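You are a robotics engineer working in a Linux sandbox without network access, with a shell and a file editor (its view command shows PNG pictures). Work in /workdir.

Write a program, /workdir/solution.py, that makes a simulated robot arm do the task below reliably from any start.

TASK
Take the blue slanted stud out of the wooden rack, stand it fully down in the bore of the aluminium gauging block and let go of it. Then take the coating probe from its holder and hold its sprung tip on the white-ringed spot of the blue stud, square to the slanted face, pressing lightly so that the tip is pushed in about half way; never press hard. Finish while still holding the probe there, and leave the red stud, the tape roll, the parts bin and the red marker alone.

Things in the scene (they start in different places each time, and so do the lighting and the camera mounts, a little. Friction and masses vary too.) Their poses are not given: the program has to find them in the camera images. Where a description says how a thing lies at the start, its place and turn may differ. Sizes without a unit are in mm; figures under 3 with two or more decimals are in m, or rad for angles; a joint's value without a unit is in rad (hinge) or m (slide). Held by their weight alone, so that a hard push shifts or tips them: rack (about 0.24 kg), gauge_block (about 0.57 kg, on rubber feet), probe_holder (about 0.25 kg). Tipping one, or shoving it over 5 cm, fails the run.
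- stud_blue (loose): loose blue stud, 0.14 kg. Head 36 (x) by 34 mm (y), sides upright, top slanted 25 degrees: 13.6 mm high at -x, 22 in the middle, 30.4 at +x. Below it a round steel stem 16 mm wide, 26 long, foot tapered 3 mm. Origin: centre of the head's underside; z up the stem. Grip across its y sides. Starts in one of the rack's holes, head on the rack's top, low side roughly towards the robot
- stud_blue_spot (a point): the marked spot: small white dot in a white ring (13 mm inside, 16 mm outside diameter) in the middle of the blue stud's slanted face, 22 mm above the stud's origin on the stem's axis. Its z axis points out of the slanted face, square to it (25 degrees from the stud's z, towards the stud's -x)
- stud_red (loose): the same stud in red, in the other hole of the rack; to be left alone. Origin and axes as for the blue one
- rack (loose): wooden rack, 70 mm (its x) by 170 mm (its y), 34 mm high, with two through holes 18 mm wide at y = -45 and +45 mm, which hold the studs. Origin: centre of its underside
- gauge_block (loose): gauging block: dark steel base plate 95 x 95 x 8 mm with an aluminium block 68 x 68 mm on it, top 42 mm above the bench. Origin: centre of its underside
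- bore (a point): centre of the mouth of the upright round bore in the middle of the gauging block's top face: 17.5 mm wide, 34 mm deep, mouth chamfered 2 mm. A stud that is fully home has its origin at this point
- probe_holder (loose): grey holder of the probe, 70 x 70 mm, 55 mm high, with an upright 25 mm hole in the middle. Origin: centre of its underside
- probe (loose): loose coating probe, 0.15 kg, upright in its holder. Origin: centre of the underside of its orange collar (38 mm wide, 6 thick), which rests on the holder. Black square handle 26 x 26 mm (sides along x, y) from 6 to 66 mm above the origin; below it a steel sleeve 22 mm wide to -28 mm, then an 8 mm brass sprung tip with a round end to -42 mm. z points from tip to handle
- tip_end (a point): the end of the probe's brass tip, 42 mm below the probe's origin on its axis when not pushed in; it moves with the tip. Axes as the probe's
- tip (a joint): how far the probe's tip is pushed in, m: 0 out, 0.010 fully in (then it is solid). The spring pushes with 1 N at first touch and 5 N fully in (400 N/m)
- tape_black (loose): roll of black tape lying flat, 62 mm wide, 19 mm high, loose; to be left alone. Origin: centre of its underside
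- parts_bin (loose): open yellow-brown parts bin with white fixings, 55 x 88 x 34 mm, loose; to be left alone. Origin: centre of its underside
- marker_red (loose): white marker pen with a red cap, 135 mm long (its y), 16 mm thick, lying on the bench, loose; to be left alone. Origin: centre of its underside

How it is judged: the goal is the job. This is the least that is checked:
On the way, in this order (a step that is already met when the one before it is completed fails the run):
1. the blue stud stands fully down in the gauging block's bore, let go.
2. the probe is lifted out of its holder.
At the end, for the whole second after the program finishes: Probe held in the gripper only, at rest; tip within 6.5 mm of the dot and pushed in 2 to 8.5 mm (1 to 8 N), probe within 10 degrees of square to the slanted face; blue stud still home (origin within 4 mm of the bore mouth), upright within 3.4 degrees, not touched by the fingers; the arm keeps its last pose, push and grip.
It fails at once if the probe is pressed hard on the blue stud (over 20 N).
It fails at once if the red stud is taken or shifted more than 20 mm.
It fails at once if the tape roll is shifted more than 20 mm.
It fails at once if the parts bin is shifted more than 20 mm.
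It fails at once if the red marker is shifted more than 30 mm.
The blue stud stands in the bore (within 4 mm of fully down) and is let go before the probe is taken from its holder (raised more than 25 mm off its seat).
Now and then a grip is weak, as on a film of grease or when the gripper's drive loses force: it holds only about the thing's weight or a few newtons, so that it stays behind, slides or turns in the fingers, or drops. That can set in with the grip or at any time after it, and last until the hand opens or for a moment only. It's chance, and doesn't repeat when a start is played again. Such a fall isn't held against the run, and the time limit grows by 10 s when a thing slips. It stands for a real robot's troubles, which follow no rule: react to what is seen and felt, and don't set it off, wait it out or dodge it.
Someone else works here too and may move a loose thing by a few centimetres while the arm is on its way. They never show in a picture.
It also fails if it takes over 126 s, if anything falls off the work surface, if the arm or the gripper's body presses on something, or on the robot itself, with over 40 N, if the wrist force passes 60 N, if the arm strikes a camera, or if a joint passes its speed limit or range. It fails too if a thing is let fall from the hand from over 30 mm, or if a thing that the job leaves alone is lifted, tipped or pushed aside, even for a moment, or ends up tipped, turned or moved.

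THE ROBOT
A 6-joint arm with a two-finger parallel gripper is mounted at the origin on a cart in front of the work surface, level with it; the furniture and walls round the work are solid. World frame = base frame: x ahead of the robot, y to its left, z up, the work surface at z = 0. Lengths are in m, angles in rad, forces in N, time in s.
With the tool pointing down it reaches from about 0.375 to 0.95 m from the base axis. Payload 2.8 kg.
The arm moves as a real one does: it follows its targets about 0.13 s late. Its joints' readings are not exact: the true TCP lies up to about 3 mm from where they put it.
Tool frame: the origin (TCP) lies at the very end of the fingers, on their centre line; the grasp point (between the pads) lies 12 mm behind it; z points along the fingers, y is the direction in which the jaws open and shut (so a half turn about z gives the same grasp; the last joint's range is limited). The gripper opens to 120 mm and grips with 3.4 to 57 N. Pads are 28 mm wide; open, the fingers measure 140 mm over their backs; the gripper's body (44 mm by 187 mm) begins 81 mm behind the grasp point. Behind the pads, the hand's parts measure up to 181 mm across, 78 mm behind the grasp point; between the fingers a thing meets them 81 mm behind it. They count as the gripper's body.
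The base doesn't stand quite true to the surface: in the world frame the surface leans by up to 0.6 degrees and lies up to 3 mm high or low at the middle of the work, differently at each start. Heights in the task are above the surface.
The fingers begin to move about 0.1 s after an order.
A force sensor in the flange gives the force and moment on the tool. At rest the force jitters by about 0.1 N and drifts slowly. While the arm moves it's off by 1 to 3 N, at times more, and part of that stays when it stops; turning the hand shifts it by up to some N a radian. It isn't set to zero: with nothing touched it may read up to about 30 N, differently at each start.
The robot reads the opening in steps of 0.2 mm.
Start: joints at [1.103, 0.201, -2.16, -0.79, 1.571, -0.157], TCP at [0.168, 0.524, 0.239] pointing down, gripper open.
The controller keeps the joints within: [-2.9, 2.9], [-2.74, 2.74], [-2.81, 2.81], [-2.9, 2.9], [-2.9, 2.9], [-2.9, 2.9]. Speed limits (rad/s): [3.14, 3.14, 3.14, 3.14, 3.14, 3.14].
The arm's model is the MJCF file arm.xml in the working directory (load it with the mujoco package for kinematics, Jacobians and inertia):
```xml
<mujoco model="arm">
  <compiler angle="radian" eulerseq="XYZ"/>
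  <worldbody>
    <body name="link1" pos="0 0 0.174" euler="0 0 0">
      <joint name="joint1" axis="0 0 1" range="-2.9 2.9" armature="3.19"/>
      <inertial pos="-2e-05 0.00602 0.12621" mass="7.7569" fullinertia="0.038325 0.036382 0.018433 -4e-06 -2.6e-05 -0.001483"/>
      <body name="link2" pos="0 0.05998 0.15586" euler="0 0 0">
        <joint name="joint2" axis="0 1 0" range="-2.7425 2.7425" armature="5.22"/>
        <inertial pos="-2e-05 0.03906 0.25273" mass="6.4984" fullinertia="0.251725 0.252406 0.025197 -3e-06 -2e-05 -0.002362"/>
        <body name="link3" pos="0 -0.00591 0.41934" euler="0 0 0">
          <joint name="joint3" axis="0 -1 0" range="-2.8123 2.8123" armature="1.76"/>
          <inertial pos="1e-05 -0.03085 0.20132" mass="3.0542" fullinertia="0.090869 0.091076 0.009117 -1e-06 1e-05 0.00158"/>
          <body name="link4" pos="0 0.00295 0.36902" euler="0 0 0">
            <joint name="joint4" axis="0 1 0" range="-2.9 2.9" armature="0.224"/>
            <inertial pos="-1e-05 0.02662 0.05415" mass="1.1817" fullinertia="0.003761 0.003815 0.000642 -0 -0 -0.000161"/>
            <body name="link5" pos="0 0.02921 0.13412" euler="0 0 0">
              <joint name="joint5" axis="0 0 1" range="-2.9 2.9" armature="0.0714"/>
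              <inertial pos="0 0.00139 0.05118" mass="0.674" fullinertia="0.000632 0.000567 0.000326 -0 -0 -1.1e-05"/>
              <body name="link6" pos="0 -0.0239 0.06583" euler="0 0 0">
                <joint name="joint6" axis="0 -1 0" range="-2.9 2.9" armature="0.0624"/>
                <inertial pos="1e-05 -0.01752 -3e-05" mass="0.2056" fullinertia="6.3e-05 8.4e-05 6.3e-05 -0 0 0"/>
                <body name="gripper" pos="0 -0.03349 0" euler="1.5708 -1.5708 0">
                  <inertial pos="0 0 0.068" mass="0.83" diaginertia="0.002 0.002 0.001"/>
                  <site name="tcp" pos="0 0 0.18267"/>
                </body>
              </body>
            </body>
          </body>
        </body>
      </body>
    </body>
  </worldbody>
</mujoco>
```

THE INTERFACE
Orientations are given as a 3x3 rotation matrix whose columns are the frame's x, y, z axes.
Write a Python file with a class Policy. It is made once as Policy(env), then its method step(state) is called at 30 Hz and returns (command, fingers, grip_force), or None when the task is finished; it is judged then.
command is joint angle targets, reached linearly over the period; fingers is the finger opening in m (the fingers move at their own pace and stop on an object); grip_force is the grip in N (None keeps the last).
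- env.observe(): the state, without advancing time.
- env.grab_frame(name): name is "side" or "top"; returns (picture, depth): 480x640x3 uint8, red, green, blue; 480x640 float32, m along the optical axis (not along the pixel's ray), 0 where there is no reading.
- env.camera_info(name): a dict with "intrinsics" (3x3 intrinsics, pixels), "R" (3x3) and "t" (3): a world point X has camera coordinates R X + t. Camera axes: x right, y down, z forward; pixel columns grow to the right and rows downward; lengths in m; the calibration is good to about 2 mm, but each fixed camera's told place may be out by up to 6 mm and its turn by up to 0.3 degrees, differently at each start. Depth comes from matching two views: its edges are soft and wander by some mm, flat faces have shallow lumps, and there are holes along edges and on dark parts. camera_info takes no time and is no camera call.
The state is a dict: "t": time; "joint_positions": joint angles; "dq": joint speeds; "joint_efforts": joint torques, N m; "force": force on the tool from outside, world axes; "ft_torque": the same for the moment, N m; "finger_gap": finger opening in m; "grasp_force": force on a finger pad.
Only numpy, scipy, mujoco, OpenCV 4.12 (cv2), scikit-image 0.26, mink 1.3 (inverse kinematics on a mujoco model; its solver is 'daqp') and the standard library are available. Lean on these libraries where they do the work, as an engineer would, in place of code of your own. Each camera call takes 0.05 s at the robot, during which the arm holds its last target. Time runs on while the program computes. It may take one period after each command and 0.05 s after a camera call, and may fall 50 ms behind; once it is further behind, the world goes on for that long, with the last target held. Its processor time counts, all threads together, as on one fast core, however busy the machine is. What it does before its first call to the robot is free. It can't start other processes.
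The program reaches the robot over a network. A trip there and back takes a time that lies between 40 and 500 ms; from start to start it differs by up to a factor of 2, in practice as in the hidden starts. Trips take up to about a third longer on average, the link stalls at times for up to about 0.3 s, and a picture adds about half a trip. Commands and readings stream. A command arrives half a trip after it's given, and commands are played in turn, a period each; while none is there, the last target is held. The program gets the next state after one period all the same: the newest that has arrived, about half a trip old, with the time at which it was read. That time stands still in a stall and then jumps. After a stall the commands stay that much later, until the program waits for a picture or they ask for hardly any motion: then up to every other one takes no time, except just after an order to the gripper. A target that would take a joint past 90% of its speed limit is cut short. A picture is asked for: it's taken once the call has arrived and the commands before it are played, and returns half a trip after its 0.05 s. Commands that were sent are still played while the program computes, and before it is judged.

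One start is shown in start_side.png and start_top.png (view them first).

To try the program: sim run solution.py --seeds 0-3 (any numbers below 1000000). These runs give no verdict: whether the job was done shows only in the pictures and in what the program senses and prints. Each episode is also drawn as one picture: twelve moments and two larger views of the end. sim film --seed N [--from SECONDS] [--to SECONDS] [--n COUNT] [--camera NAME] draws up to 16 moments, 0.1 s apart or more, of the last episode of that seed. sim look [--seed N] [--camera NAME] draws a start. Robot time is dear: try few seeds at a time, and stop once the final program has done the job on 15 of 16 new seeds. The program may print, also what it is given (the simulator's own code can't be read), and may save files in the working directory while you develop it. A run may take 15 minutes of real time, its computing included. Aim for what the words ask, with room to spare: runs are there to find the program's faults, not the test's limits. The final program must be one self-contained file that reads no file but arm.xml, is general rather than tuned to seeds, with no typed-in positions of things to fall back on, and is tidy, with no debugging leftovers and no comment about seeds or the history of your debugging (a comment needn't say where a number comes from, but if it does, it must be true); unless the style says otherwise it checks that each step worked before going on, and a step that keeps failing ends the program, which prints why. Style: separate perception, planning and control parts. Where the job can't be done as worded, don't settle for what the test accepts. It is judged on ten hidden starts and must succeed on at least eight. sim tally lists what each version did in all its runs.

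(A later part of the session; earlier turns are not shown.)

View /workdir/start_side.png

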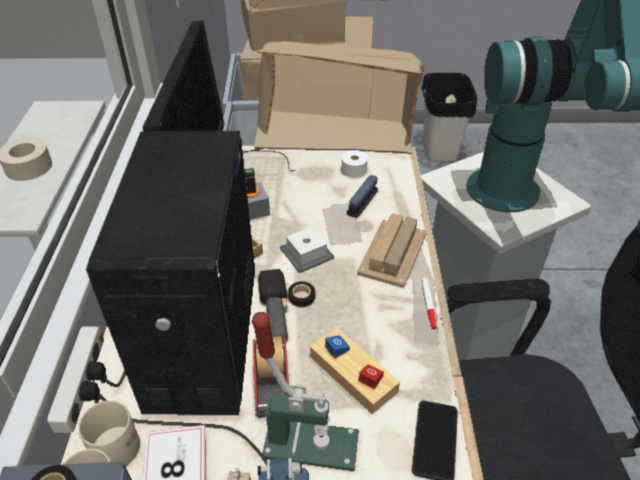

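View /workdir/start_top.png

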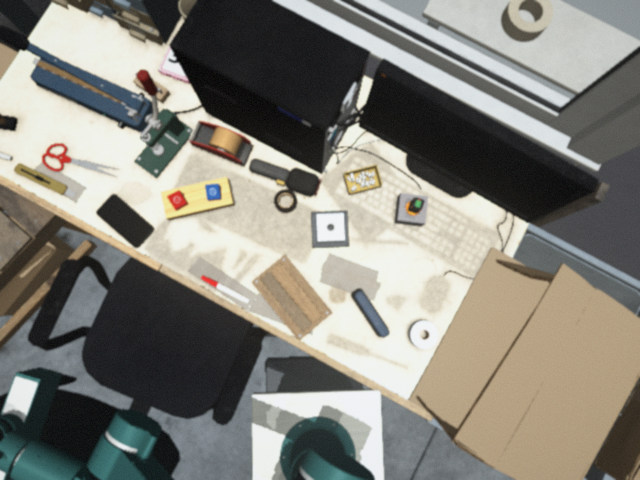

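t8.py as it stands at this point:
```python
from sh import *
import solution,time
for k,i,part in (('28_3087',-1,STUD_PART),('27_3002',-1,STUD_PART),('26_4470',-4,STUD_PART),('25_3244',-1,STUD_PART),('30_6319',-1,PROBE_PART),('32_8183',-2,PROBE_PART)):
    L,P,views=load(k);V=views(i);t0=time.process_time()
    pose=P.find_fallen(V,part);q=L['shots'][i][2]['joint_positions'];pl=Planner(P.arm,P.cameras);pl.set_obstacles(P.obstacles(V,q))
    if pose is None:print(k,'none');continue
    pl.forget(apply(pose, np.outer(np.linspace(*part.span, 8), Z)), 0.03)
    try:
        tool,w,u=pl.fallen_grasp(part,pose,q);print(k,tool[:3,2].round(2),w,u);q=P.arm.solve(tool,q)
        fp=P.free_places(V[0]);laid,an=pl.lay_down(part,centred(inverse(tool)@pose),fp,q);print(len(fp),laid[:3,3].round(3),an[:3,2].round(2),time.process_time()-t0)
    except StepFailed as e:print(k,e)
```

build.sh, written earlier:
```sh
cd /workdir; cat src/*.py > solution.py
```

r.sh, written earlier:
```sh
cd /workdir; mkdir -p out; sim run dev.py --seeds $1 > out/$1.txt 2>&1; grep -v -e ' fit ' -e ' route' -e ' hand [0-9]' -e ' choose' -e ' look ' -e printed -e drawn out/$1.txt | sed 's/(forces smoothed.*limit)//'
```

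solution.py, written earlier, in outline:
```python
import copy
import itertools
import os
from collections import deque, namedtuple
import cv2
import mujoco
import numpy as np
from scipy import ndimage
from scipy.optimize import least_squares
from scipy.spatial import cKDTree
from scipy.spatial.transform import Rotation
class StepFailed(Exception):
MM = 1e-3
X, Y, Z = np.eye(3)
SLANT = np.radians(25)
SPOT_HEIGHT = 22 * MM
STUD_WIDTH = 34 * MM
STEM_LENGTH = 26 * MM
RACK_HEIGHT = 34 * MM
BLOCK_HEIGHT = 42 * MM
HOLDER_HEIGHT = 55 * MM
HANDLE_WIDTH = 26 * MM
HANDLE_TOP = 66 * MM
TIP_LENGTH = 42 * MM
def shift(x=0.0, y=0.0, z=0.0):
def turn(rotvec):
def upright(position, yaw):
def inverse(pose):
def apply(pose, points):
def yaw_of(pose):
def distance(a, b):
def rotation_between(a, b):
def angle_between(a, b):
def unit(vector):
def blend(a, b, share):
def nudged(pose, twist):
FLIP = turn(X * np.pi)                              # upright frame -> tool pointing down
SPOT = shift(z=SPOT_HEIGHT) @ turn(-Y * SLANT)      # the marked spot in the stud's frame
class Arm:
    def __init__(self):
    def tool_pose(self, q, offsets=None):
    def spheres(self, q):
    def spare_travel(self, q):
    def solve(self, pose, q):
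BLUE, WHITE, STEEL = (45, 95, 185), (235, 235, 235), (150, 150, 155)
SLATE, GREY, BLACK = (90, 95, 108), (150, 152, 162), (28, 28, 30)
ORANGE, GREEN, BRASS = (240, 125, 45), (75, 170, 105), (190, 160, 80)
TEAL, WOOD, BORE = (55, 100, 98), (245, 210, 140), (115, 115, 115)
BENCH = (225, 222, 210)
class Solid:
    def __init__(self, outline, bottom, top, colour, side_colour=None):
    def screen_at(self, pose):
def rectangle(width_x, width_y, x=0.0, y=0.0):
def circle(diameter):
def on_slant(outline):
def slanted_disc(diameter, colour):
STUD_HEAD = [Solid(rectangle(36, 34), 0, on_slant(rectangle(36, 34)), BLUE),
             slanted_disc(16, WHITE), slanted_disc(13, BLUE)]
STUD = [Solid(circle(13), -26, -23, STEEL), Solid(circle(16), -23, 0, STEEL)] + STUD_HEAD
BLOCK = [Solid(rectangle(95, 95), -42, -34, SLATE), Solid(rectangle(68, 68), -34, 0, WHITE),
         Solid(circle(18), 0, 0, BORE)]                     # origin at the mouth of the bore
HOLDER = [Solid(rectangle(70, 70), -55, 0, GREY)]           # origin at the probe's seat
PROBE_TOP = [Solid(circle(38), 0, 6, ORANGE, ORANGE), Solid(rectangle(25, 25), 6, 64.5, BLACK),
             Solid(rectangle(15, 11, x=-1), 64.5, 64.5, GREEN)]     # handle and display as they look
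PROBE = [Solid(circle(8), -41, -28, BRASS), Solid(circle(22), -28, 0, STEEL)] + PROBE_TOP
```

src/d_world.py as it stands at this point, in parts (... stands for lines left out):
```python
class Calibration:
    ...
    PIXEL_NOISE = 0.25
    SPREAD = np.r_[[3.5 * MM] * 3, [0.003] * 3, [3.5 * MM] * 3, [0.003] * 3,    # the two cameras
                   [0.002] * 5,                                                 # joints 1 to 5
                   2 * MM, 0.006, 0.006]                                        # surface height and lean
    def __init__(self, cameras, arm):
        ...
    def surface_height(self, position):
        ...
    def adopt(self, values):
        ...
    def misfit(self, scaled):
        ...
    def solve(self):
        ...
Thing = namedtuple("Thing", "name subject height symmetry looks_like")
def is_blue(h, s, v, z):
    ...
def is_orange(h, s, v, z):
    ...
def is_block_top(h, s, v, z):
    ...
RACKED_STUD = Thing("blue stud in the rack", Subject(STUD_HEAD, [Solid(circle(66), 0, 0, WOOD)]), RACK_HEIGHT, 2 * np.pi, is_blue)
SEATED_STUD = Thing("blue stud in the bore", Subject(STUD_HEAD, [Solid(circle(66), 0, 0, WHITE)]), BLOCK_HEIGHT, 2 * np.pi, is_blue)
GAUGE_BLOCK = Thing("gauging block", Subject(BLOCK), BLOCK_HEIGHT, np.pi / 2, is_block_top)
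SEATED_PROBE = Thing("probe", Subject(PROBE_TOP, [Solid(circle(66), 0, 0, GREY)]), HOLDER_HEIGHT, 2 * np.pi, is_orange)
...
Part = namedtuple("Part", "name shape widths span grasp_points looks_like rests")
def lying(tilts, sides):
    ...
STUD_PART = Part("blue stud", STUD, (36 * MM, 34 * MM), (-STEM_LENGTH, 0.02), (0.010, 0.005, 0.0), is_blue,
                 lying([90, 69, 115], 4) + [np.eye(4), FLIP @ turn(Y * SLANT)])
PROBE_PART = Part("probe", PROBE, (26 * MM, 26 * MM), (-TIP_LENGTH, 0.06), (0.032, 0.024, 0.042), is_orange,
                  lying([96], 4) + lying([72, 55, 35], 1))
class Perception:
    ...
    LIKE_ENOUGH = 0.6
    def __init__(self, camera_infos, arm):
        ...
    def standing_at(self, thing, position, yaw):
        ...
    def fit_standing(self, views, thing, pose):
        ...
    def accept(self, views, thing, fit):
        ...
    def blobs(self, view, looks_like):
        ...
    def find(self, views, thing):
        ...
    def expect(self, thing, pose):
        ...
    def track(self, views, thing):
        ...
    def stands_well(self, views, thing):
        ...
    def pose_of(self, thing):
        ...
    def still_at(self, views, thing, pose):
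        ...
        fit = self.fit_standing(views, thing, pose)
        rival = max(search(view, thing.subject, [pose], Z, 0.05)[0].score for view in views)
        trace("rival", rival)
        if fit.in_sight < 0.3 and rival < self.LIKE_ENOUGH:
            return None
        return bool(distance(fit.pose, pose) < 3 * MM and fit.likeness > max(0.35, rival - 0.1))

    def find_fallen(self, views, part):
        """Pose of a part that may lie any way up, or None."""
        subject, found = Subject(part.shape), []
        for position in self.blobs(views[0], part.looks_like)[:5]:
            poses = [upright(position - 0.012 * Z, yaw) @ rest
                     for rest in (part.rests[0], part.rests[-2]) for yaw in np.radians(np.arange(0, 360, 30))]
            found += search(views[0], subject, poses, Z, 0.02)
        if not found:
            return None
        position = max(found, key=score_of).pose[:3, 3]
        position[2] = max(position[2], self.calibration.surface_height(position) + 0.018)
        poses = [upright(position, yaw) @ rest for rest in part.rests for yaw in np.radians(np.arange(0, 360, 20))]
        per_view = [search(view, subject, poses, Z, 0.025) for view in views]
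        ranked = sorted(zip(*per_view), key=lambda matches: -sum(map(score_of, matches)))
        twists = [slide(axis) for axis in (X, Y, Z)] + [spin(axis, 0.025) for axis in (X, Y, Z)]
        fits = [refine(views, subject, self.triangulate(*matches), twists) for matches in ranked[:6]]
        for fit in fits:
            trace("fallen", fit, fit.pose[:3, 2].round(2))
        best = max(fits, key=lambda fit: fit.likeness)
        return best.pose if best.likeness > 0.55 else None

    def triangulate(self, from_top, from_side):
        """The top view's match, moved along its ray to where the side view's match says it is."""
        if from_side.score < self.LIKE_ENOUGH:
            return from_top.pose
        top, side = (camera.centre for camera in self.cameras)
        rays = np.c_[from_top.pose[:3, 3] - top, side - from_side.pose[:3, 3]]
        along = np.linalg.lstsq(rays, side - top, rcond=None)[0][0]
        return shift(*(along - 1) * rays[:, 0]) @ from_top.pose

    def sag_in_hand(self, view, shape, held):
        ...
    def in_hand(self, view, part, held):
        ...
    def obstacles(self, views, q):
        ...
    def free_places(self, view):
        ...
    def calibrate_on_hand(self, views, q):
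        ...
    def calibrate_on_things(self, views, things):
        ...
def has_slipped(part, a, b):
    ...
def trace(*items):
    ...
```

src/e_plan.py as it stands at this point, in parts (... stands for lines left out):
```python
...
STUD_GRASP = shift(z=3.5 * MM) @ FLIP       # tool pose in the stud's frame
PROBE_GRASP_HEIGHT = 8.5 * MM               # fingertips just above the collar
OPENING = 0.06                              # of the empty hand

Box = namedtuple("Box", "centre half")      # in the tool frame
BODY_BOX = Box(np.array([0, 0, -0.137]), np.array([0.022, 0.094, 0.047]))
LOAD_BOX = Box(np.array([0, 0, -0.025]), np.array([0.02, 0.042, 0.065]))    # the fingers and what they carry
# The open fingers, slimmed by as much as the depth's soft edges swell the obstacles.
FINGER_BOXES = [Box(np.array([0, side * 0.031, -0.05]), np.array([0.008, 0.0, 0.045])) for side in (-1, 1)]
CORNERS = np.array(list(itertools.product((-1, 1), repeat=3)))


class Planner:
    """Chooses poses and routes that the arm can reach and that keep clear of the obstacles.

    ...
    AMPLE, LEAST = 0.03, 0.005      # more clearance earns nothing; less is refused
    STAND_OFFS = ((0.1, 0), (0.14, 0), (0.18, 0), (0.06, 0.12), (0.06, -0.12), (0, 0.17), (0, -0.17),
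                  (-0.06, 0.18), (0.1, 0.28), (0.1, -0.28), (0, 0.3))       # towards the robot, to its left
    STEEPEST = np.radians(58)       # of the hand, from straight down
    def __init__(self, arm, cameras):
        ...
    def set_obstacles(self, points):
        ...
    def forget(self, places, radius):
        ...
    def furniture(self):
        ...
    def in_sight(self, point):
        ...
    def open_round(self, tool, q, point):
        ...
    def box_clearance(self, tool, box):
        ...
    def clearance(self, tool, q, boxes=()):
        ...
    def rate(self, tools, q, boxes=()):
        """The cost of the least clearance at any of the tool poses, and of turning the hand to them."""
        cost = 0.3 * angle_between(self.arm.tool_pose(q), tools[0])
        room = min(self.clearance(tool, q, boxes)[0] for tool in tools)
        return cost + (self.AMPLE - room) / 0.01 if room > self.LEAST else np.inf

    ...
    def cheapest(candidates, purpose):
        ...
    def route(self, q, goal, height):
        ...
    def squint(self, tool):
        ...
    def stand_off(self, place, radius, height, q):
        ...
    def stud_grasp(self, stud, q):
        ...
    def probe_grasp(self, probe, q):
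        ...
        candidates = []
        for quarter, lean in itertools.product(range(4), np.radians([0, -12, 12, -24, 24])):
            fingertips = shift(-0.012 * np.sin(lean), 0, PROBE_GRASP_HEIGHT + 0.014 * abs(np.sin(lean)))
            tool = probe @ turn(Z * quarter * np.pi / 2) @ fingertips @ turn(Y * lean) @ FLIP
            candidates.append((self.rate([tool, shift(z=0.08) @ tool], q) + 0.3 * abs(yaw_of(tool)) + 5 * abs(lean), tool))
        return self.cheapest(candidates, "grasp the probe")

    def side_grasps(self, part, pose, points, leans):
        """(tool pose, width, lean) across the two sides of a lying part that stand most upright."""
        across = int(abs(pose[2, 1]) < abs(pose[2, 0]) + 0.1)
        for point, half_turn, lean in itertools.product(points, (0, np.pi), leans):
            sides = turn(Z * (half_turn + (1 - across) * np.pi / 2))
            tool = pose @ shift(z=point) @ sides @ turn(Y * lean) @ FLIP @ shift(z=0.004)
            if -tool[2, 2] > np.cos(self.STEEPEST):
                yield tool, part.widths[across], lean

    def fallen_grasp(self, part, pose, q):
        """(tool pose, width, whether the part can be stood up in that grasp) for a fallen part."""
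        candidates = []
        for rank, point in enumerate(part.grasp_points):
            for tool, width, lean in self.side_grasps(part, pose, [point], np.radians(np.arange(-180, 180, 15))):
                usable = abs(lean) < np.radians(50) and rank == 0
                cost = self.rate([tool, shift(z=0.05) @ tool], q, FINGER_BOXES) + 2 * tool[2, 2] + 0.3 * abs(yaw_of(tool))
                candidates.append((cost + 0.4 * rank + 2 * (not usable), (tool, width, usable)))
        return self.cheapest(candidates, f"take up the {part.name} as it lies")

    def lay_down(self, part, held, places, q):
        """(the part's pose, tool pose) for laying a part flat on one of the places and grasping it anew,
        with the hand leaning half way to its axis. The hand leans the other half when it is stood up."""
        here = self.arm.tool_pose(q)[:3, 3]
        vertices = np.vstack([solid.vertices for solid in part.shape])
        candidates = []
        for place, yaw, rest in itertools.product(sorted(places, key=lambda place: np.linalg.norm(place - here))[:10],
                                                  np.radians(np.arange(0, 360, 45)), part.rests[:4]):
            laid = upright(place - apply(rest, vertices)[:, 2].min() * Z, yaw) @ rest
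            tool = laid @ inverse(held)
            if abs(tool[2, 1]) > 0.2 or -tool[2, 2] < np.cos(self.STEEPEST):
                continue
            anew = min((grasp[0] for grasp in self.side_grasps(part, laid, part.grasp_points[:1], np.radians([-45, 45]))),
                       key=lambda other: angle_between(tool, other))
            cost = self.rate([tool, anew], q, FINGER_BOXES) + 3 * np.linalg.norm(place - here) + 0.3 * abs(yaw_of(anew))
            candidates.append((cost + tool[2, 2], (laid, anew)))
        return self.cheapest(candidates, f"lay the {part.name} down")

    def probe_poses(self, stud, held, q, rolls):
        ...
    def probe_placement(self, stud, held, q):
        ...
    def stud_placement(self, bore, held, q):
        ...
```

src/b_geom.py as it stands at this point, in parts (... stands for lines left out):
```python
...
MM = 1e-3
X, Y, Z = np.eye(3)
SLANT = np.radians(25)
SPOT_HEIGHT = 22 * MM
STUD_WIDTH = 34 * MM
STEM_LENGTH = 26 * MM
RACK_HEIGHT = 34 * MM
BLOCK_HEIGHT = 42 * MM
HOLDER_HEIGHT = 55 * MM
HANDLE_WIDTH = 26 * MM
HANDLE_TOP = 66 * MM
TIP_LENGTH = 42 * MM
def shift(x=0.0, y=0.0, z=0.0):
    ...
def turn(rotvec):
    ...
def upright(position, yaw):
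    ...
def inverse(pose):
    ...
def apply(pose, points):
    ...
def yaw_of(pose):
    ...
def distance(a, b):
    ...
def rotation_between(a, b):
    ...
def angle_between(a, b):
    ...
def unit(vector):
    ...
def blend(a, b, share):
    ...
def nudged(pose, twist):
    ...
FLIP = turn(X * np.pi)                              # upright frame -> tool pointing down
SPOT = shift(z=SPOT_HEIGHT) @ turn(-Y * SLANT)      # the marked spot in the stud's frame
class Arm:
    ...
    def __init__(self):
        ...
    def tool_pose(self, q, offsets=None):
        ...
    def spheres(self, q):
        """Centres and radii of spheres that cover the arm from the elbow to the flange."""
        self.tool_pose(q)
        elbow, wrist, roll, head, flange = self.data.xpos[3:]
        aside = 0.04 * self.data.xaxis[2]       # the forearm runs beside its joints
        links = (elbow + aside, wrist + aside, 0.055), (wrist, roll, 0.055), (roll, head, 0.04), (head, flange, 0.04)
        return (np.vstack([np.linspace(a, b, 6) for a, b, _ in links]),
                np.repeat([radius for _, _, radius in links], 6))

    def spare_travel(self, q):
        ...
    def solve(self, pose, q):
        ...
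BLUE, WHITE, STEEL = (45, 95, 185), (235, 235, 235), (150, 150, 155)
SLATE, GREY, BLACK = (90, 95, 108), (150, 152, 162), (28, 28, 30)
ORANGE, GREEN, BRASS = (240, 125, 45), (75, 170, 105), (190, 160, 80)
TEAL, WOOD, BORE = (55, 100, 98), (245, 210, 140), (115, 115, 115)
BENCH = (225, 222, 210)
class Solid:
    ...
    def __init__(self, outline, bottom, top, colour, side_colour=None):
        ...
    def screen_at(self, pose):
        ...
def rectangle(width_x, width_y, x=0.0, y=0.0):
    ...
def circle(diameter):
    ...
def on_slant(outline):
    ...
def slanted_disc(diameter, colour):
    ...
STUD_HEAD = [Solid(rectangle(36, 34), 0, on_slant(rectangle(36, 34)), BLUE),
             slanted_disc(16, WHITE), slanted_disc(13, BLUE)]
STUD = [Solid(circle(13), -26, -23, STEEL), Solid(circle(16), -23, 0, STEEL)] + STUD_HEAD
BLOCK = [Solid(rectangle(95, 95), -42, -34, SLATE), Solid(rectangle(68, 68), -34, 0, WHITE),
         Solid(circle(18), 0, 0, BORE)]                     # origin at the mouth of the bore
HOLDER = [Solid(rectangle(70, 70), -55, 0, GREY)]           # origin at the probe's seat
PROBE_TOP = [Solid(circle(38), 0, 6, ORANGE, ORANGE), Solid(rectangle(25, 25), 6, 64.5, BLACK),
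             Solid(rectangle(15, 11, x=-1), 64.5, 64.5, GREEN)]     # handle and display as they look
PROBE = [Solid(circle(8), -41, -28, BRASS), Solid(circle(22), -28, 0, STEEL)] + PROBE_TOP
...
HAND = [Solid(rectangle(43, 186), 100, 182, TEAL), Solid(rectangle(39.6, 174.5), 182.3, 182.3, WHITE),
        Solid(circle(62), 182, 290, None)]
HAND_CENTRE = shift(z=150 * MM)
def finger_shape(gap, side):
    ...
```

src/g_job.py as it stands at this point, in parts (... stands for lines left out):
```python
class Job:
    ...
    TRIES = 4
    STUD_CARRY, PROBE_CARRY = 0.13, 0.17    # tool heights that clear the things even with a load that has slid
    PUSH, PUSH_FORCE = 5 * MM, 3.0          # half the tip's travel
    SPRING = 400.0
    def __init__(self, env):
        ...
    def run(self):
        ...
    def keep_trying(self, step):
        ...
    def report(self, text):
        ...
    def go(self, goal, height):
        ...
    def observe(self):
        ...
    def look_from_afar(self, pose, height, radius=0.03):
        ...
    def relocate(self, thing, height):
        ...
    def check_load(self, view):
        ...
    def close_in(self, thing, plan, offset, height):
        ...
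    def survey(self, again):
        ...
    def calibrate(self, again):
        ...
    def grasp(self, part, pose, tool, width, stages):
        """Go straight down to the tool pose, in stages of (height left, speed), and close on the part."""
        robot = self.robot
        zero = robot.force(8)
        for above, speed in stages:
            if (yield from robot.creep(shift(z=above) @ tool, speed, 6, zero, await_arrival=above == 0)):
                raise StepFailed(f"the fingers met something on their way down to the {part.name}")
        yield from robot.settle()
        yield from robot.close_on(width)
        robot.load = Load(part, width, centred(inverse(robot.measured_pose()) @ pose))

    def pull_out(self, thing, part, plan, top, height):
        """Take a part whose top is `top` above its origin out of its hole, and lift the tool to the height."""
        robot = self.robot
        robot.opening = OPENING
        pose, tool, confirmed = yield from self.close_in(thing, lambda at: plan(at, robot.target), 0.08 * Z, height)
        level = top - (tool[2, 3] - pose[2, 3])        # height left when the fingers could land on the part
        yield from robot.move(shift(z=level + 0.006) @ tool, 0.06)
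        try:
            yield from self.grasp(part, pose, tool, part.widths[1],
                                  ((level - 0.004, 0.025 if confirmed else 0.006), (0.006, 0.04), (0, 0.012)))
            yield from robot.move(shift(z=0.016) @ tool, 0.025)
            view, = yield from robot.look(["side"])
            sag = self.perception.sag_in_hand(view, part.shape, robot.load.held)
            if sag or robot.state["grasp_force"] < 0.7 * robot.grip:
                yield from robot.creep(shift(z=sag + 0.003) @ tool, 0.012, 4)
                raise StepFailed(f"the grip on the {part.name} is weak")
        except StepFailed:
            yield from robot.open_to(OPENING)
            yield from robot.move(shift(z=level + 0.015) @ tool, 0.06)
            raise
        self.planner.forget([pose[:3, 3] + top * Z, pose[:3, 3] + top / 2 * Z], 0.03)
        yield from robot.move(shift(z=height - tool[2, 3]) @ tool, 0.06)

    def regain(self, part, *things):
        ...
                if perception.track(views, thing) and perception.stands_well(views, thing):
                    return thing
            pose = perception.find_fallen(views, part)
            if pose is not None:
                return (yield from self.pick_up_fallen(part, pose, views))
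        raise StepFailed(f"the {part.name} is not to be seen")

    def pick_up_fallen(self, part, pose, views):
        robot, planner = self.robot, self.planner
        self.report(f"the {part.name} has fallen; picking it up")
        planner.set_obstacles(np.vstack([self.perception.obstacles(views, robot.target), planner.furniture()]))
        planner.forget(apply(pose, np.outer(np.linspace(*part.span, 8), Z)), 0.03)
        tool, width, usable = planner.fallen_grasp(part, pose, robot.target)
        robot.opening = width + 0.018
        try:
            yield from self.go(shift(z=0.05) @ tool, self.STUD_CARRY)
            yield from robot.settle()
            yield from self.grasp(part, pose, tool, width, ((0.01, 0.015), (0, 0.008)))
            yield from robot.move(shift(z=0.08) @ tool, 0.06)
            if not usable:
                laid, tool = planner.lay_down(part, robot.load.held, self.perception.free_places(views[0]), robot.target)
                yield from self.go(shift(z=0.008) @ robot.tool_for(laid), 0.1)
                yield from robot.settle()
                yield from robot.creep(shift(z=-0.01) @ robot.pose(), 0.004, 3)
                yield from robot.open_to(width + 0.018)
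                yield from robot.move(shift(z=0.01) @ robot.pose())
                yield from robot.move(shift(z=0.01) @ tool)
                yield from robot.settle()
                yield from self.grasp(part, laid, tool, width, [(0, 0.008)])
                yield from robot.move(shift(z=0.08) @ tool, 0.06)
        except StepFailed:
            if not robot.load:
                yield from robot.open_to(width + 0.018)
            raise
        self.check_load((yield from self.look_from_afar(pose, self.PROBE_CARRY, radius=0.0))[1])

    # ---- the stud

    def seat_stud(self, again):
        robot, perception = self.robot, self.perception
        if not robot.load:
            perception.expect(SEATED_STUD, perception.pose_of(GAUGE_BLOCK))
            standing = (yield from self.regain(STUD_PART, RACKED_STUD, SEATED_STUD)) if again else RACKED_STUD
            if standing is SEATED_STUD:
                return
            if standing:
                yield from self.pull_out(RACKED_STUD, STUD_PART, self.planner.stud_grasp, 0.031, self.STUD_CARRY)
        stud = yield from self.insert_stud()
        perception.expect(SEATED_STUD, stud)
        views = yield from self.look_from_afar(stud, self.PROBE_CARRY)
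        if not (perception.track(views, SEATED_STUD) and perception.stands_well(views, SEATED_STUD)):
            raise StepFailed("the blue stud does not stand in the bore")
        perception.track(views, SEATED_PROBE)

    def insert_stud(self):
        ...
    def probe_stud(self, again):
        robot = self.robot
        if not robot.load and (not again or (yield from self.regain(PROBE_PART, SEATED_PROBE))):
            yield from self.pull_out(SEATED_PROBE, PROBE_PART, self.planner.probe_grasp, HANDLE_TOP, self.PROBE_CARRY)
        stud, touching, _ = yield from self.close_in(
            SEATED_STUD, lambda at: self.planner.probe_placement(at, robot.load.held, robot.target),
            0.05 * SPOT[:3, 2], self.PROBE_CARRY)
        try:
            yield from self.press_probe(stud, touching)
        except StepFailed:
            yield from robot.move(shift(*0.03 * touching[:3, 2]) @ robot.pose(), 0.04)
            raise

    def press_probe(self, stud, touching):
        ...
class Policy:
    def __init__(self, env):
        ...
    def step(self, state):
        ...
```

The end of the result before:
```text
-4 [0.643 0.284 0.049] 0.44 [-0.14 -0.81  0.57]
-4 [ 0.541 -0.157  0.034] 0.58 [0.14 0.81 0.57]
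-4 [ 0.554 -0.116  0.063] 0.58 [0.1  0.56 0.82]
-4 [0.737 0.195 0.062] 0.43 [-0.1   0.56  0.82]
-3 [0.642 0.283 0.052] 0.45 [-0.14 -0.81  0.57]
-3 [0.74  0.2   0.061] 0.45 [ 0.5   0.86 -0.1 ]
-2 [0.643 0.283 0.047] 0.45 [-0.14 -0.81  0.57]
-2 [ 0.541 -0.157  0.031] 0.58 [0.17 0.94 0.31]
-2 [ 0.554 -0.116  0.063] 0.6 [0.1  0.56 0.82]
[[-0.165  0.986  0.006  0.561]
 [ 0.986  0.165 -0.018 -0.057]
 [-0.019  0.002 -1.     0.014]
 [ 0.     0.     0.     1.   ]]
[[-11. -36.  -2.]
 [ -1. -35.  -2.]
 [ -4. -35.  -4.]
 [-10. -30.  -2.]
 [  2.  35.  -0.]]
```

```bash
cd /workdir; python - <<'E'
s=open('src/d_world.py').read()
a=s.index('    def find_fallen');b=s.index('    def triangulate')
s=s[:a]+'''    def find_fallen(self, views, part):
        """Pose of a part that may lie any way up, or None."""
        subject = Subject(part.shape)

        def turned(position, rests, step):
            return [upright(position, yaw) @ rest for rest in rests for yaw in np.radians(np.arange(0, 360, step))]

        found = [max(search(views[0], subject, turned(position - 0.012 * Z, (part.rests[0], part.rests[-2]), 30), Z, 0.02),
                     key=score_of) for position in self.blobs(views[0], part.looks_like)[:5]]
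        twists = [slide(axis) for axis in (X, Y, Z)] + [spin(axis, 0.025) for axis in (X, Y, Z)]
        for match in sorted(found, key=score_of, reverse=True)[:2]:
            position = match.pose[:3, 3]
            position[2] = max(position[2], self.calibration.surface_height(position) + 0.018)
            per_view = [search(view, subject, turned(position, part.rests, 20), Z, 0.025) for view in views]
            ranked = sorted(zip(*per_view), key=lambda matches: -sum(map(score_of, matches)))
            best = max((refine(views, subject, self.triangulate(*matches), twists) for matches in ranked[:6]),
                       key=lambda fit: fit.likeness)
            trace("fallen", best, best.pose[:3, 2].round(2))
            if best.likeness > 0.55:
                return best.pose
        return None

'''+s[b:]
open('src/d_world.py','w').write(s)
s=open('src/e_plan.py').read().replace("side * 0.031, -0.05])","side * 0.031, -0.056])");open('src/e_plan.py','w').write(s)
E
sh build.sh; python t8.py;  (sh r.sh 22-23 inj.py > out/a) & sh r.sh 25-26 inj2.py > out/b; wait; cat out/a out/b | grep -v -e 'weak over' -e WEAK
```

```text
    fallen [539.9 -48.6  15.7] yaw 108.2 like 0.74 seen 1.00 [-0.26 -0.96  0.07]
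    choose take up the blue stud as it lies 2.69 32
28_3087 [-0.11 -0.55 -0.83] 0.034 False
    choose lay the blue stud down 0.28 35
33 [ 0.395 -0.195  0.018] [ 0.5   0.5  -0.71] 2.204531529
    fallen [561.2 -57.2  17.8] yaw 9.5 like 0.74 seen 1.00 [ 0.16 -0.99  0.02]
    choose take up the blue stud as it lies 3.6 20
27_3002 [ 0.05 -0.27 -0.96] 0.036000000000000004 False
    choose lay the blue stud down 2.16 13
43 [0.545 0.045 0.018] [-0.    0.71 -0.71] 2.1866792409999998
    fallen [547.5 -94.6  21.1] yaw -92.6 like 0.71 seen 1.00 [ 0.09 -0.91 -0.4 ]
    choose take up the blue stud as it lies 2.46 38
26_4470 [ 0.09 -0.59 -0.81] 0.034 False
    choose lay the blue stud down inf 0
26_4470 there is no room for the hand to lay the blue stud down
    fallen [ 724.6 -182.5   20.6] yaw -172.4 like 0.79 seen 1.00 [ 0.84 -0.06 -0.54]
    choose take up the blue stud as it lies 3.01 2
25_3244 [ 0.45 -0.09 -0.89] 0.034 False
    choose lay the blue stud down inf 0
25_3244 there is no room for the hand to lay the blue stud down
    fallen [ 650.8 -156.7   16.1] yaw 152.4 like 0.68 seen 1.00 [ 0.47 -0.88 -0.06]
    choose take up the probe as it lies 0.82 22
30_6319 [ 0.06 -0.19 -0.98] 0.026000000000000002 False
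    choose lay the probe down 0.5 10
45 [ 0.425 -0.195  0.019] [ 0.    0.78 -0.63] 2.3017991370000015
    fallen [597.7 -97.9  45.1] yaw -23.4 like 0.33 seen 1.00 [-0.32 -0.88 -0.36]
    fallen [ 546.  -155.    25.5] yaw 73.3 like 0.67 seen 1.00 [0.21 0.85 0.48]
    choose take up the probe as it lies 0.51 40
32_8183 [-0.05 -0.27 -0.96] 0.026000000000000002 True
    choose lay the probe down 0.93 27
33 [ 0.395 -0.315  0.02 ] [-0.55 -0.55 -0.63] 3.953932108
seed 22: ran (40.28 s, 4.67 s of it while the program computed)
  peaks : {'wrist_N': 2.26, 'joint_speed': 0.31}
        closed 33.84 24.91 [ 0.  -0.5  0.2]
    INJECT 18.3
    19 s: what was held has slipped out of the fingers; trying again
        fallen [543.6 -48.9  14.9] yaw 83.1 like 0.76 seen 1.00 [-0.36 -0.93  0.08]
    24 s: the blue stud has fallen; picking it up
        closed 34.03 24.86 [-0.3 -0.1  0.1]
    38 s: there is no clear way to the next pose; trying again
    38 s: there is no room for the hand to stand the stud in the bore; trying again
    39 s: giving up: seat_stud failed 4 times; the last time, there is no room for the hand to stand the stud in the bore
    log 33_3870
seed 23: stopped at 60.27 s: the arm or the gripper's body pressed on something with over 40 N (arm wrist2 on pc_tower_c2) (60.27 s, 6.67 s of it while the program computed)
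  peaks : {'wrist_N': 8.6, 'joint_speed': 0.49}; upsets: ['gauge_block was moved 27 mm at 17.0 s']
        closed 33.84 25.0 [-0.1  0.4  0.5]
    INJECT 17.275
    18 s: what was held has slipped out of the fingers; trying again
        fallen [560.3 -55.5  17.8] yaw 10.0 like 0.73 seen 1.00 [ 0.17 -0.98  0.03]
    22 s: the blue stud has fallen; picking it up
    33 s: one finger met something early; trying again
        fallen [559.2 -55.7  17.3] yaw 11.1 like 0.70 seen 1.00 [ 0.19 -0.98  0.05]
    38 s: the blue stud has fallen; picking it up
        closed 36.28 24.8 [ 0.2 -0.8 -0.2]
        touch 6.12 of 10.0 [-0.9  0.1  3. ] [0. 0. 0.]
2 run
seed 25: ran (66.13 s, 9.26 s of it while the program computed)
  peaks : {'wrist_N': 13.85, 'joint_speed': 0.43}
        closed 34.03 24.81 [-0.1  0.1 -0.2]
        held 0.8 1.0 [-0.8  0.  -0.7] -0.3
        touch 3.16 of 6.0 [-2.9  1.6  4.9] [-0.   0.6  0. ]
        left [-0.   0.7 -0.2]
        stands 2 [ 565.7 -119.4   41.8] yaw 18.8 like 0.86 seen 1.00 [0.4 1.1 0.2] 4.02
        closed 25.94 24.99 [ 0.2  0.1 -0.4]
    INJECT 47.35
    48 s: what was held has slipped out of the fingers; trying again
        fallen [ 347.5 -271.6   21.4] yaw -146.5 like 0.76 seen 1.00 [-0.52  0.85 -0.06]
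    52 s: the probe has fallen; picking it up
    52 s: there is no room for the hand to take up the probe as it lies; trying again
        fallen [ 347.6 -271.9   22.2] yaw 34.2 like 0.73 seen 0.90 [-0.53  0.85 -0.07]
    57 s: the probe has fallen; picking it up
    57 s: there is no room for the hand to take up the probe as it lies; trying again
        fallen [ 347.4 -272.    22.1] yaw -155.1 like 0.73 seen 1.00 [-0.51  0.86 -0.06]
    62 s: the probe has fallen; picking it up
    62 s: giving up: probe_stud failed 4 times; the last time, there is no room for the hand to take up the probe as it lies
    log 34_6145
seed 26: ran (98.42 s, 7.03 s of it while the program computed)
  peaks : {'wrist_N': 19.03, 'joint_speed': 0.47}
        closed 33.84 25.0 [0.  0.2 0.7]
        held 0.76 1.0 [-1.3 -0.   0.7] 3.6
        touch 2.74 of 6.0 [-3.   0.4  4.7] [0.1 0.2 0. ]
        left [0.5 1.  0.3]
        stands 2 [564.2 -81.6  40.3] yaw 100.9 like 0.86 seen 1.00 [ 0.7 -0.6 -0.5] 3.57
        closed 25.94 4.77 [-0.2  0.6 -0.3]
    48 s: the fingers squeeze with only 5 N; trying again
        stands 2 [ 560.2 -235.6   55.3] yaw 2.4 like 0.86 seen 1.00 [ 0.7 -0.1  0.9] 1.25
        closed 26.13 25.0 [-0.7  1.  -0.6]
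    INJECT 66.8
    68 s: what was held has slipped out of the fingers; trying again
        fallen [ 649.9 -159.5   19.2] yaw -154.9 like 0.80 seen 1.00 [ 0.42 -0.91 -0.05]
    71 s: the probe has fallen; picking it up
        touch 0.0 of 10.0 [-2.   0.3  6.5] [0. 0. 0.]
    81 s: the fingers met something on their way down to the probe; trying again
        fallen [ 650.6 -159.8   17. ] yaw 25.4 like 0.72 seen 1.00 [ 0.43 -0.9  -0.05]
    87 s: the probe has fallen; picking it up
        touch 0.0 of 10.0 [-1.7 -0.1  6.2] [0. 0. 0.]
    97 s: giving up: probe_stud failed 4 times; the last time, the fingers met something on their way down to the probe
    log 35_9677
2 run
```

```bash
cd /workdir; grep -A400 '^seed 23' out/22-23.txt | tail -12;  grep -A400 '^seed 22' out/22-23.txt | grep -B8 -m1 'no clear'; sim film --seed 23 --from 52 --to 60.2 --n 6 --camera top; python - <<'E'
import pickle,cv2,numpy as np
from solution import *
out,log=pickle.load(open('pose.pkl','rb'));arm=Arm();T=[]
for c,k in (('top',2),('top',4),('top',5),('side',2),('side',4),('side',6)):
    d=out[k];cam=Camera(d[c+'_info']);q=d['state']['joint_positions'];im=d[c][0][0].copy()
    for p,r in zip(*arm.spheres(q)):
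        cv2.circle(im,cam.project(p).astype(int),int(r*cam.intrinsics[0,0]/cam.depth_of(p)),(255,0,255),1)
    T.append(im)
cv2.imwrite('pics/Z.png',np.vstack([np.hstack(T[:3]),np.hstack(T[3:])])[...,::-1])
E
```

View /workdir/pics/Z.png

```text
        fit blue stud in the bore 2 [555.5 -71.9  42.4] yaw -4.2 like 0.34 seen 1.00
        fallen [559.2 -55.7  17.3] yaw 11.1 like 0.70 seen 1.00 [ 0.19 -0.98  0.05]
    38 s: the blue stud has fallen; picking it up
        choose take up the blue stud as it lies 3.05 14
        route 30.0 1
        closed 36.28 24.8 [ 0.2 -0.8 -0.2]
        choose lay the blue stud down 2.15 11
        route 29.2 2
        touch 6.12 of 10.0 [-0.9  0.1  3. ] [0. 0. 0.]
seed 22 drawn, picture: /workdir/pics/film_48_22.png
seed 23 drawn, picture: /workdir/pics/film_48_23.png
2 run
        fit blue stud in the bore 2 [540.4 -49.8  41.2] yaw 55.5 like 0.42 seen 1.00
        fallen [543.6 -48.9  14.9] yaw 83.1 like 0.76 seen 1.00 [-0.36 -0.93  0.08]
    24 s: the blue stud has fallen; picking it up
        choose take up the blue stud as it lies 2.59 6
        route 7.93 7
        closed 34.03 24.86 [-0.3 -0.1  0.1]
        choose lay the blue stud down 0.91 24
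        route -14.81 7
    38 s: there is no clear way to the next pose; trying again
picture: /workdir/pics/part_0_23.png
```

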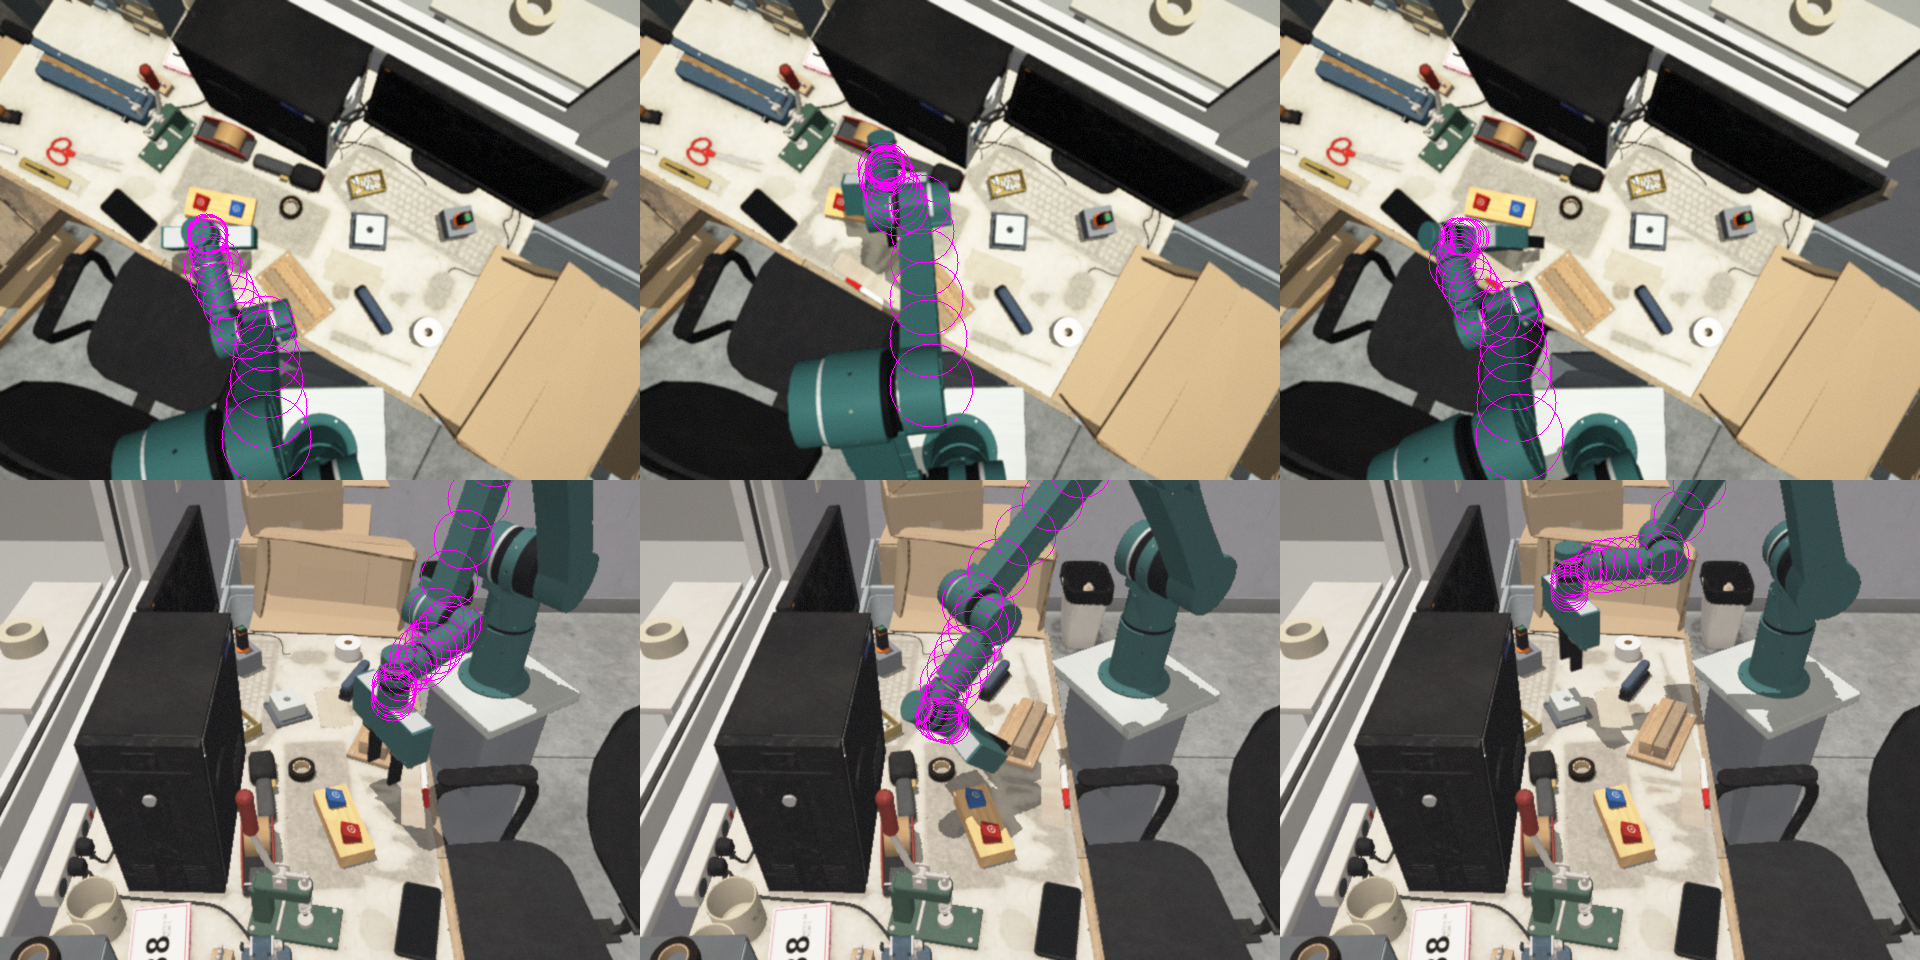

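```bash
cd /workdir; python - <<'E'
s=open('src/b_geom.py').read()
s=s.replace('''        links = (elbow + aside, wrist + aside, 0.055), (wrist, roll, 0.055), (roll, head, 0.04), (head, flange, 0.04)
''','''        cap = flange + 0.095 * unit(head - flange)      # the far end of the last joint's motor
        links = ((elbow + aside, wrist + aside, 0.058), (wrist - 0.75 * aside, roll, 0.052),
                 (roll, head, 0.042), (cap, flange, 0.043))
''')
open('src/b_geom.py','w').write(s)
s=open('src/e_plan.py').read()
s=s.replace('''"""(tool pose, width, whether the part can be stood up in that grasp) for a fallen part."""''','''"""(tool pose, width) for a fallen part; if there is room, a grasp in which it can be stood up."""''')
s=s.replace('''                usable = abs(lean) < np.radians(50) and rank == 0
                cost = self.rate([tool, shift(z=0.05) @ tool], q, FINGER_BOXES) + 2 * tool[2, 2] + 0.3 * abs(yaw_of(tool))
                candidates.append((cost + 0.4 * rank + 2 * (not usable), (tool, width, usable)))''','''                cost = self.rate([tool, shift(z=0.1) @ tool], q, FINGER_BOXES) + 2 * tool[2, 2] + 0.3 * abs(yaw_of(tool))
                candidates.append((cost + 0.4 * rank + 2 * self.awkward(inverse(tool) @ pose), (tool, width)))''').replace("for tool, width, lean in self.side_grasps","for tool, width in self.side_grasps").replace("yield tool, part.widths[across], lean","yield tool, part.widths[across]").replace("(tool pose, width, lean) across","(tool pose, width) across")
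s=s.replace('''    def side_grasps''','''    def awkward(self, held):
        """Whether a part held like that could not be stood upright without leaning the hand too far."""
        return -held[2, 2] < np.cos(self.STEEPEST)

    def side_grasps''')
s=s.replace("cost = self.rate([tool, anew], q, FINGER_BOXES) + 3 * np.linalg.norm(place - here) + 0.3 * abs(yaw_of(anew))","""cost = self.rate([tool, anew, shift(z=0.1) @ tool, shift(z=0.1) @ anew], q, FINGER_BOXES)
            cost += 3 * np.linalg.norm(place - here) + 0.3 * abs(yaw_of(anew))""")
s=s.replace("key=lambda place: np.linalg.norm(place - here))[:10]","key=lambda place: np.linalg.norm(place - here))[:36:3]")
s=s.replace('''        room = min(self.clearance(tool, q, boxes)[0] for tool in tools)
        return cost + (self.AMPLE - room) / 0.01 if room > self.LEAST else np.inf''','''        room = self.AMPLE
        for tool in tools:
            room = min(room, self.clearance(tool, q, boxes)[0])
            if room < self.LEAST:
                return np.inf
        return cost + (self.AMPLE - room) / 0.01''')
open('src/e_plan.py','w').write(s)
s=open('src/g_job.py').read()
a=s.index('    def pick_up_fallen');b=s.index('    # ---- the stud')
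s=s[:a]+'''    def pick_up_fallen(self, part, pose, views):
        robot, planner = self.robot, self.planner
        self.report(f"the {part.name} has fallen; picking it up")
        planner.set_obstacles(np.vstack([self.perception.obstacles(views, robot.target), planner.furniture()]))
        planner.forget(apply(pose, np.outer(np.linspace(*part.span, 8), Z)), 0.026)
        tool, width = planner.fallen_grasp(part, pose, robot.target)
        robot.opening = width + 0.018
        yield from self.go(shift(z=0.05) @ tool, self.STUD_CARRY)
        yield from robot.settle()
        yield from self.grasp(part, pose, tool, width, ((0.02, 0.02), (0, 0.008)))
        yield from robot.move(shift(z=0.08) @ tool, 0.06)

    def regrip_if_awkward(self):
        """If the load cannot be stood upright as it is held, lay it on the bare surface and grasp it anew."""
        robot = self.robot
        part, width, held = robot.load
        if not self.planner.awkward(held):
            return
        places = self.perception.free_places(*(yield from robot.look(["top"])))
        laid, tool = self.planner.lay_down(part, held, places, robot.target)
        yield from self.go(shift(z=0.008) @ robot.tool_for(laid), 0.1)
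        yield from robot.settle()
        yield from robot.creep(shift(z=-0.01) @ robot.pose(), 0.004, 3)
        yield from robot.open_to(width + 0.018)
        yield from robot.move(shift(z=0.01) @ robot.pose())
        yield from robot.move(shift(z=0.01) @ tool)
        yield from robot.settle()
        yield from self.grasp(part, laid, tool, width, [(0, 0.008)])
        yield from robot.move(shift(z=0.08) @ tool, 0.06)

'''+s[b:]
s=s.replace('''        robot = self.robot
        zero = robot.force(8)
        for above, speed in stages:
            if (yield from robot.creep(shift(z=above) @ tool, speed, 6, zero, await_arrival=above == 0)):
                raise StepFailed(f"the fingers met something on their way down to the {part.name}")
        yield from robot.settle()
        yield from robot.close_on(width)
''','''        robot = self.robot
        zero, opening = robot.force(8), robot.opening
        for above, speed in stages:
            if (yield from robot.creep(shift(z=above) @ tool, speed, 6, zero, await_arrival=above == 0)):
                raise StepFailed(f"the fingers met something on their way down to the {part.name}")
        yield from robot.settle()
        try:
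            yield from robot.close_on(width)
        except StepFailed:
            yield from robot.open_to(opening)
            raise
''')
s=s.replace("        stud = yield from self.insert_stud()","        yield from self.regrip_if_awkward()\n        stud = yield from self.insert_stud()").replace("        stud, touching, _ =","        yield from self.regrip_if_awkward()\n        stud, touching, _ =")
open('src/g_job.py','w').write(s)
E
sh build.sh; echo "probe 0.03" > inj2.txt; (sh r.sh 22-23 inj.py > out/a) & sh r.sh 27-28 inj2.py > out/b; wait; cat out/a out/b | grep -v -e 'weak over' -e WEAK
```

```text
seed 22: ran (105.04 s, 6.96 s of it while the program computed)
  peaks : {'wrist_N': 9.17, 'joint_speed': 0.48}
        closed 33.84 24.97 [-0.1 -0.4  0.1]
    INJECT 18.4167
    19 s: what was held has slipped out of the fingers; trying again
        fallen [541.9 -47.9  15. ] yaw 77.3 like 0.76 seen 1.00 [-0.37 -0.93  0.07]
    24 s: the blue stud has fallen; picking it up
        closed 33.84 24.93 [0.1 0.  0.5]
        touch 8.79 of 10.0 [-0.7  0.2  3.9] [0. 0. 0.]
        closed 33.84 25.0 [-0.1  0.1 -0.2]
        held 0.0 0.0 [0. 0. 0.] 0.0
    59 s: the gauging block is hidden; looking again
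        held 0.77 1.0 [-1.8  0.   4.1] -7.9
    63 s: the blue stud has slipped in the fingers
        held 0.77 0.49 [-0.6 -0.  -3. ] -0.2
        touch 2.21 of 6.0 [-0.7  2.6  4.2] [ 0.  -0.7  0. ]
        left [ 0.2 -1.5  0.8]
        stands 2 [ 536.3 -114.2   41.5] yaw 100.8 like 0.83 seen 1.00 [ 0.7 -0.4 -0.3] 3.34
        closed 26.13 25.0 [-0.6  0.4  0.4]
        held 0.73 1.0 [-0.7 -0.  -0.2] 0.7
        held 0.67 1.0 [-0.9  0.  -0.1] -0.4
        push 3.27 [ 0.04 -0.38  3.27]
        held 0.57 1.0 [-0.8 -0.  -0.5] -0.8
        final push 3.37 miss [ 0.  -0.   1.1]
    104 s: done; the probe is on the spot
    log 37_10350
seed 23: ran (123.13 s, 7.56 s of it while the program computed)
  peaks : {'wrist_N': 10.96, 'joint_speed': 0.48}; upsets: ['gauge_block was moved 27 mm at 17.2 s']
        closed 33.84 25.0 [-0.5  0.2  0.5]
    INJECT 17.4417
    18 s: what was held has slipped out of the fingers; trying again
        fallen [560.3 -56.6  16.9] yaw 10.3 like 0.74 seen 1.00 [ 0.18 -0.98  0.02]
    22 s: the blue stud has fallen; picking it up
        closed 35.72 25.0 [0.8 1.5 0.6]
        touch 7.32 of 10.0 [-1.3  0.3  3.8] [0. 0. 0.]
        closed 35.91 24.99 [-0.3 -0.1  0.3]
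        held 0.72 1.0 [-1.8  0.  -1.2] 3.4
    56 s: the gauging block seems to have moved; looking again
        held 0.77 1.0 [-0.7  0.  -0.7] 1.7
        held 0.72 1.0 [-0.5 -0.  -0.4] 4.3
        touch 0.0 of 6.0 [-1.1 -2.3  4.3] [-0.1 -0.1  0. ]
        left [1.5 1.1 3. ]
        stands 2 [ 558.  -126.3   45.8] yaw 99.4 like 0.84 seen 1.00 [0.1 0.2 1.2] 0.87
        closed 35.16 25.0 [ 0.5  0.8 -0.3]
    88 s: the fingers closed to 35 mm, not 26 mm; trying again
        stands 2 [ 531.2 -368.    59.8] yaw -3.6 like 0.85 seen 1.00 [ 0.3 -0.1  0.8] 1.07
        closed 25.94 25.0 [0.8 0.5 0.8]
        held 0.63 1.0 [-3.1  0.  -1.5] -4.0
    110 s: the probe has slipped in the fingers
        held 0.64 1.0 [ 1.1  0.  -1. ] -5.6
        held 0.68 1.0 [ 1.9  0.  -0.7] -4.8
        push 3.44 [ 0.27 -0.45  3.44]
        held 0.64 1.0 [1.1 0.  0.1] -2.4
        final push 3.44 miss [0.1 0.  1.1]
    122 s: done; the probe is on the spot
    log 39_12152
2 run
seed 27: ran (102.75 s, 5.83 s of it while the program computed)
  peaks : {'wrist_N': 9.99, 'joint_speed': 0.49}; upsets: ['gauge_block was moved 32 mm at 11.4 s']
        closed 33.84 24.94 [ 0.9  1.3 -1.4]
        held 0.78 1.0 [ 0.   0.  -2.6] 5.8
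    22 s: the blue stud has slipped in the fingers
    22 s: the gauging block seems to have moved; looking again
        held 0.79 1.0 [-1.6  0.   1.3] -1.0
        held 0.79 1.0 [-0.9 -0.   1.1] 0.1
        touch 0.27 of 6.0 [-0.7 -2.6  4.4] [-0. -0.  0.]
        left [0.2 1.2 2.7]
        stands 2 [528.5 -71.6  42.5] yaw 98.5 like 0.88 seen 1.00 [0.2 0.1 0.2] 1.1
        closed 25.94 24.98 [-0.1  0.4  0.1]
    INJECT 57.9167
    59 s: what was held has slipped out of the fingers; trying again
        fallen [ 540.5 -185.5   17.1] yaw -134.4 like 0.69 seen 1.00 [-0.11  0.99 -0.07]
    62 s: the probe has fallen; picking it up
        closed 27.07 24.26 [-0.1  0.3  0.3]
        touch 8.78 of 10.0 [-0.8  0.4  3. ] [0. 0. 0.]
        closed 25.94 24.73 [-0.2 -0.1  0.7]
        held 0.8 1.0 [1.2 0.  0.4] 2.4
        held 0.76 1.0 [1.  0.  0.2] 1.8
        push 2.58 [ 0.22 -0.16  2.58]
        held 0.7 1.0 [1.1 0.  0.2] 1.9
        final push 2.59 miss [ 0.  -0.   1.1]
    101 s: done; the probe is on the spot
    log 38_10117
seed 28: ran (80.75 s, 9.16 s of it while the program computed)
  peaks : {'wrist_N': 4.56, 'joint_speed': 0.49}
        closed 33.84 24.99 [-0.2 -0.4 -0.2]
        held 0.8 1.0 [-1.4  0.  -0.7] 4.3
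        touch 3.86 of 6.0 [-2.1  1.2  4.1] [-0.1  0.3  0. ]
        left [-0.1  0.4 -0.9]
        stands 2 [488.3 -99.6  43.7] yaw 99.8 like 0.88 seen 1.00 [ 0.3  0.3 -0.3] 2.74
        closed 26.13 24.81 [-0.1  0.2  0.2]
    INJECT 52.0
    53 s: what was held has slipped out of the fingers; trying again
        fallen [ 506.3 -232.8   18.7] yaw 21.9 like 0.64 seen 1.00 [ 0.37 -0.92 -0.08]
    56 s: the probe has fallen; picking it up
    56 s: there is no room for the hand to take up the probe as it lies; trying again
        fallen [ 505.9 -232.8   18.2] yaw -159.7 like 0.63 seen 1.00 [ 0.34 -0.94 -0.1 ]
    62 s: the probe has fallen; picking it up
    72 s: one finger met something early; trying again
        fallen [ 505.6 -233.2   19. ] yaw 21.9 like 0.65 seen 1.00 [ 0.37 -0.93 -0.09]
    77 s: the probe has fallen; picking it up
    77 s: giving up: probe_stud failed 4 times; the last time, there is no room for the hand to take up the probe as it lies
    log 36_7607
2 run
```

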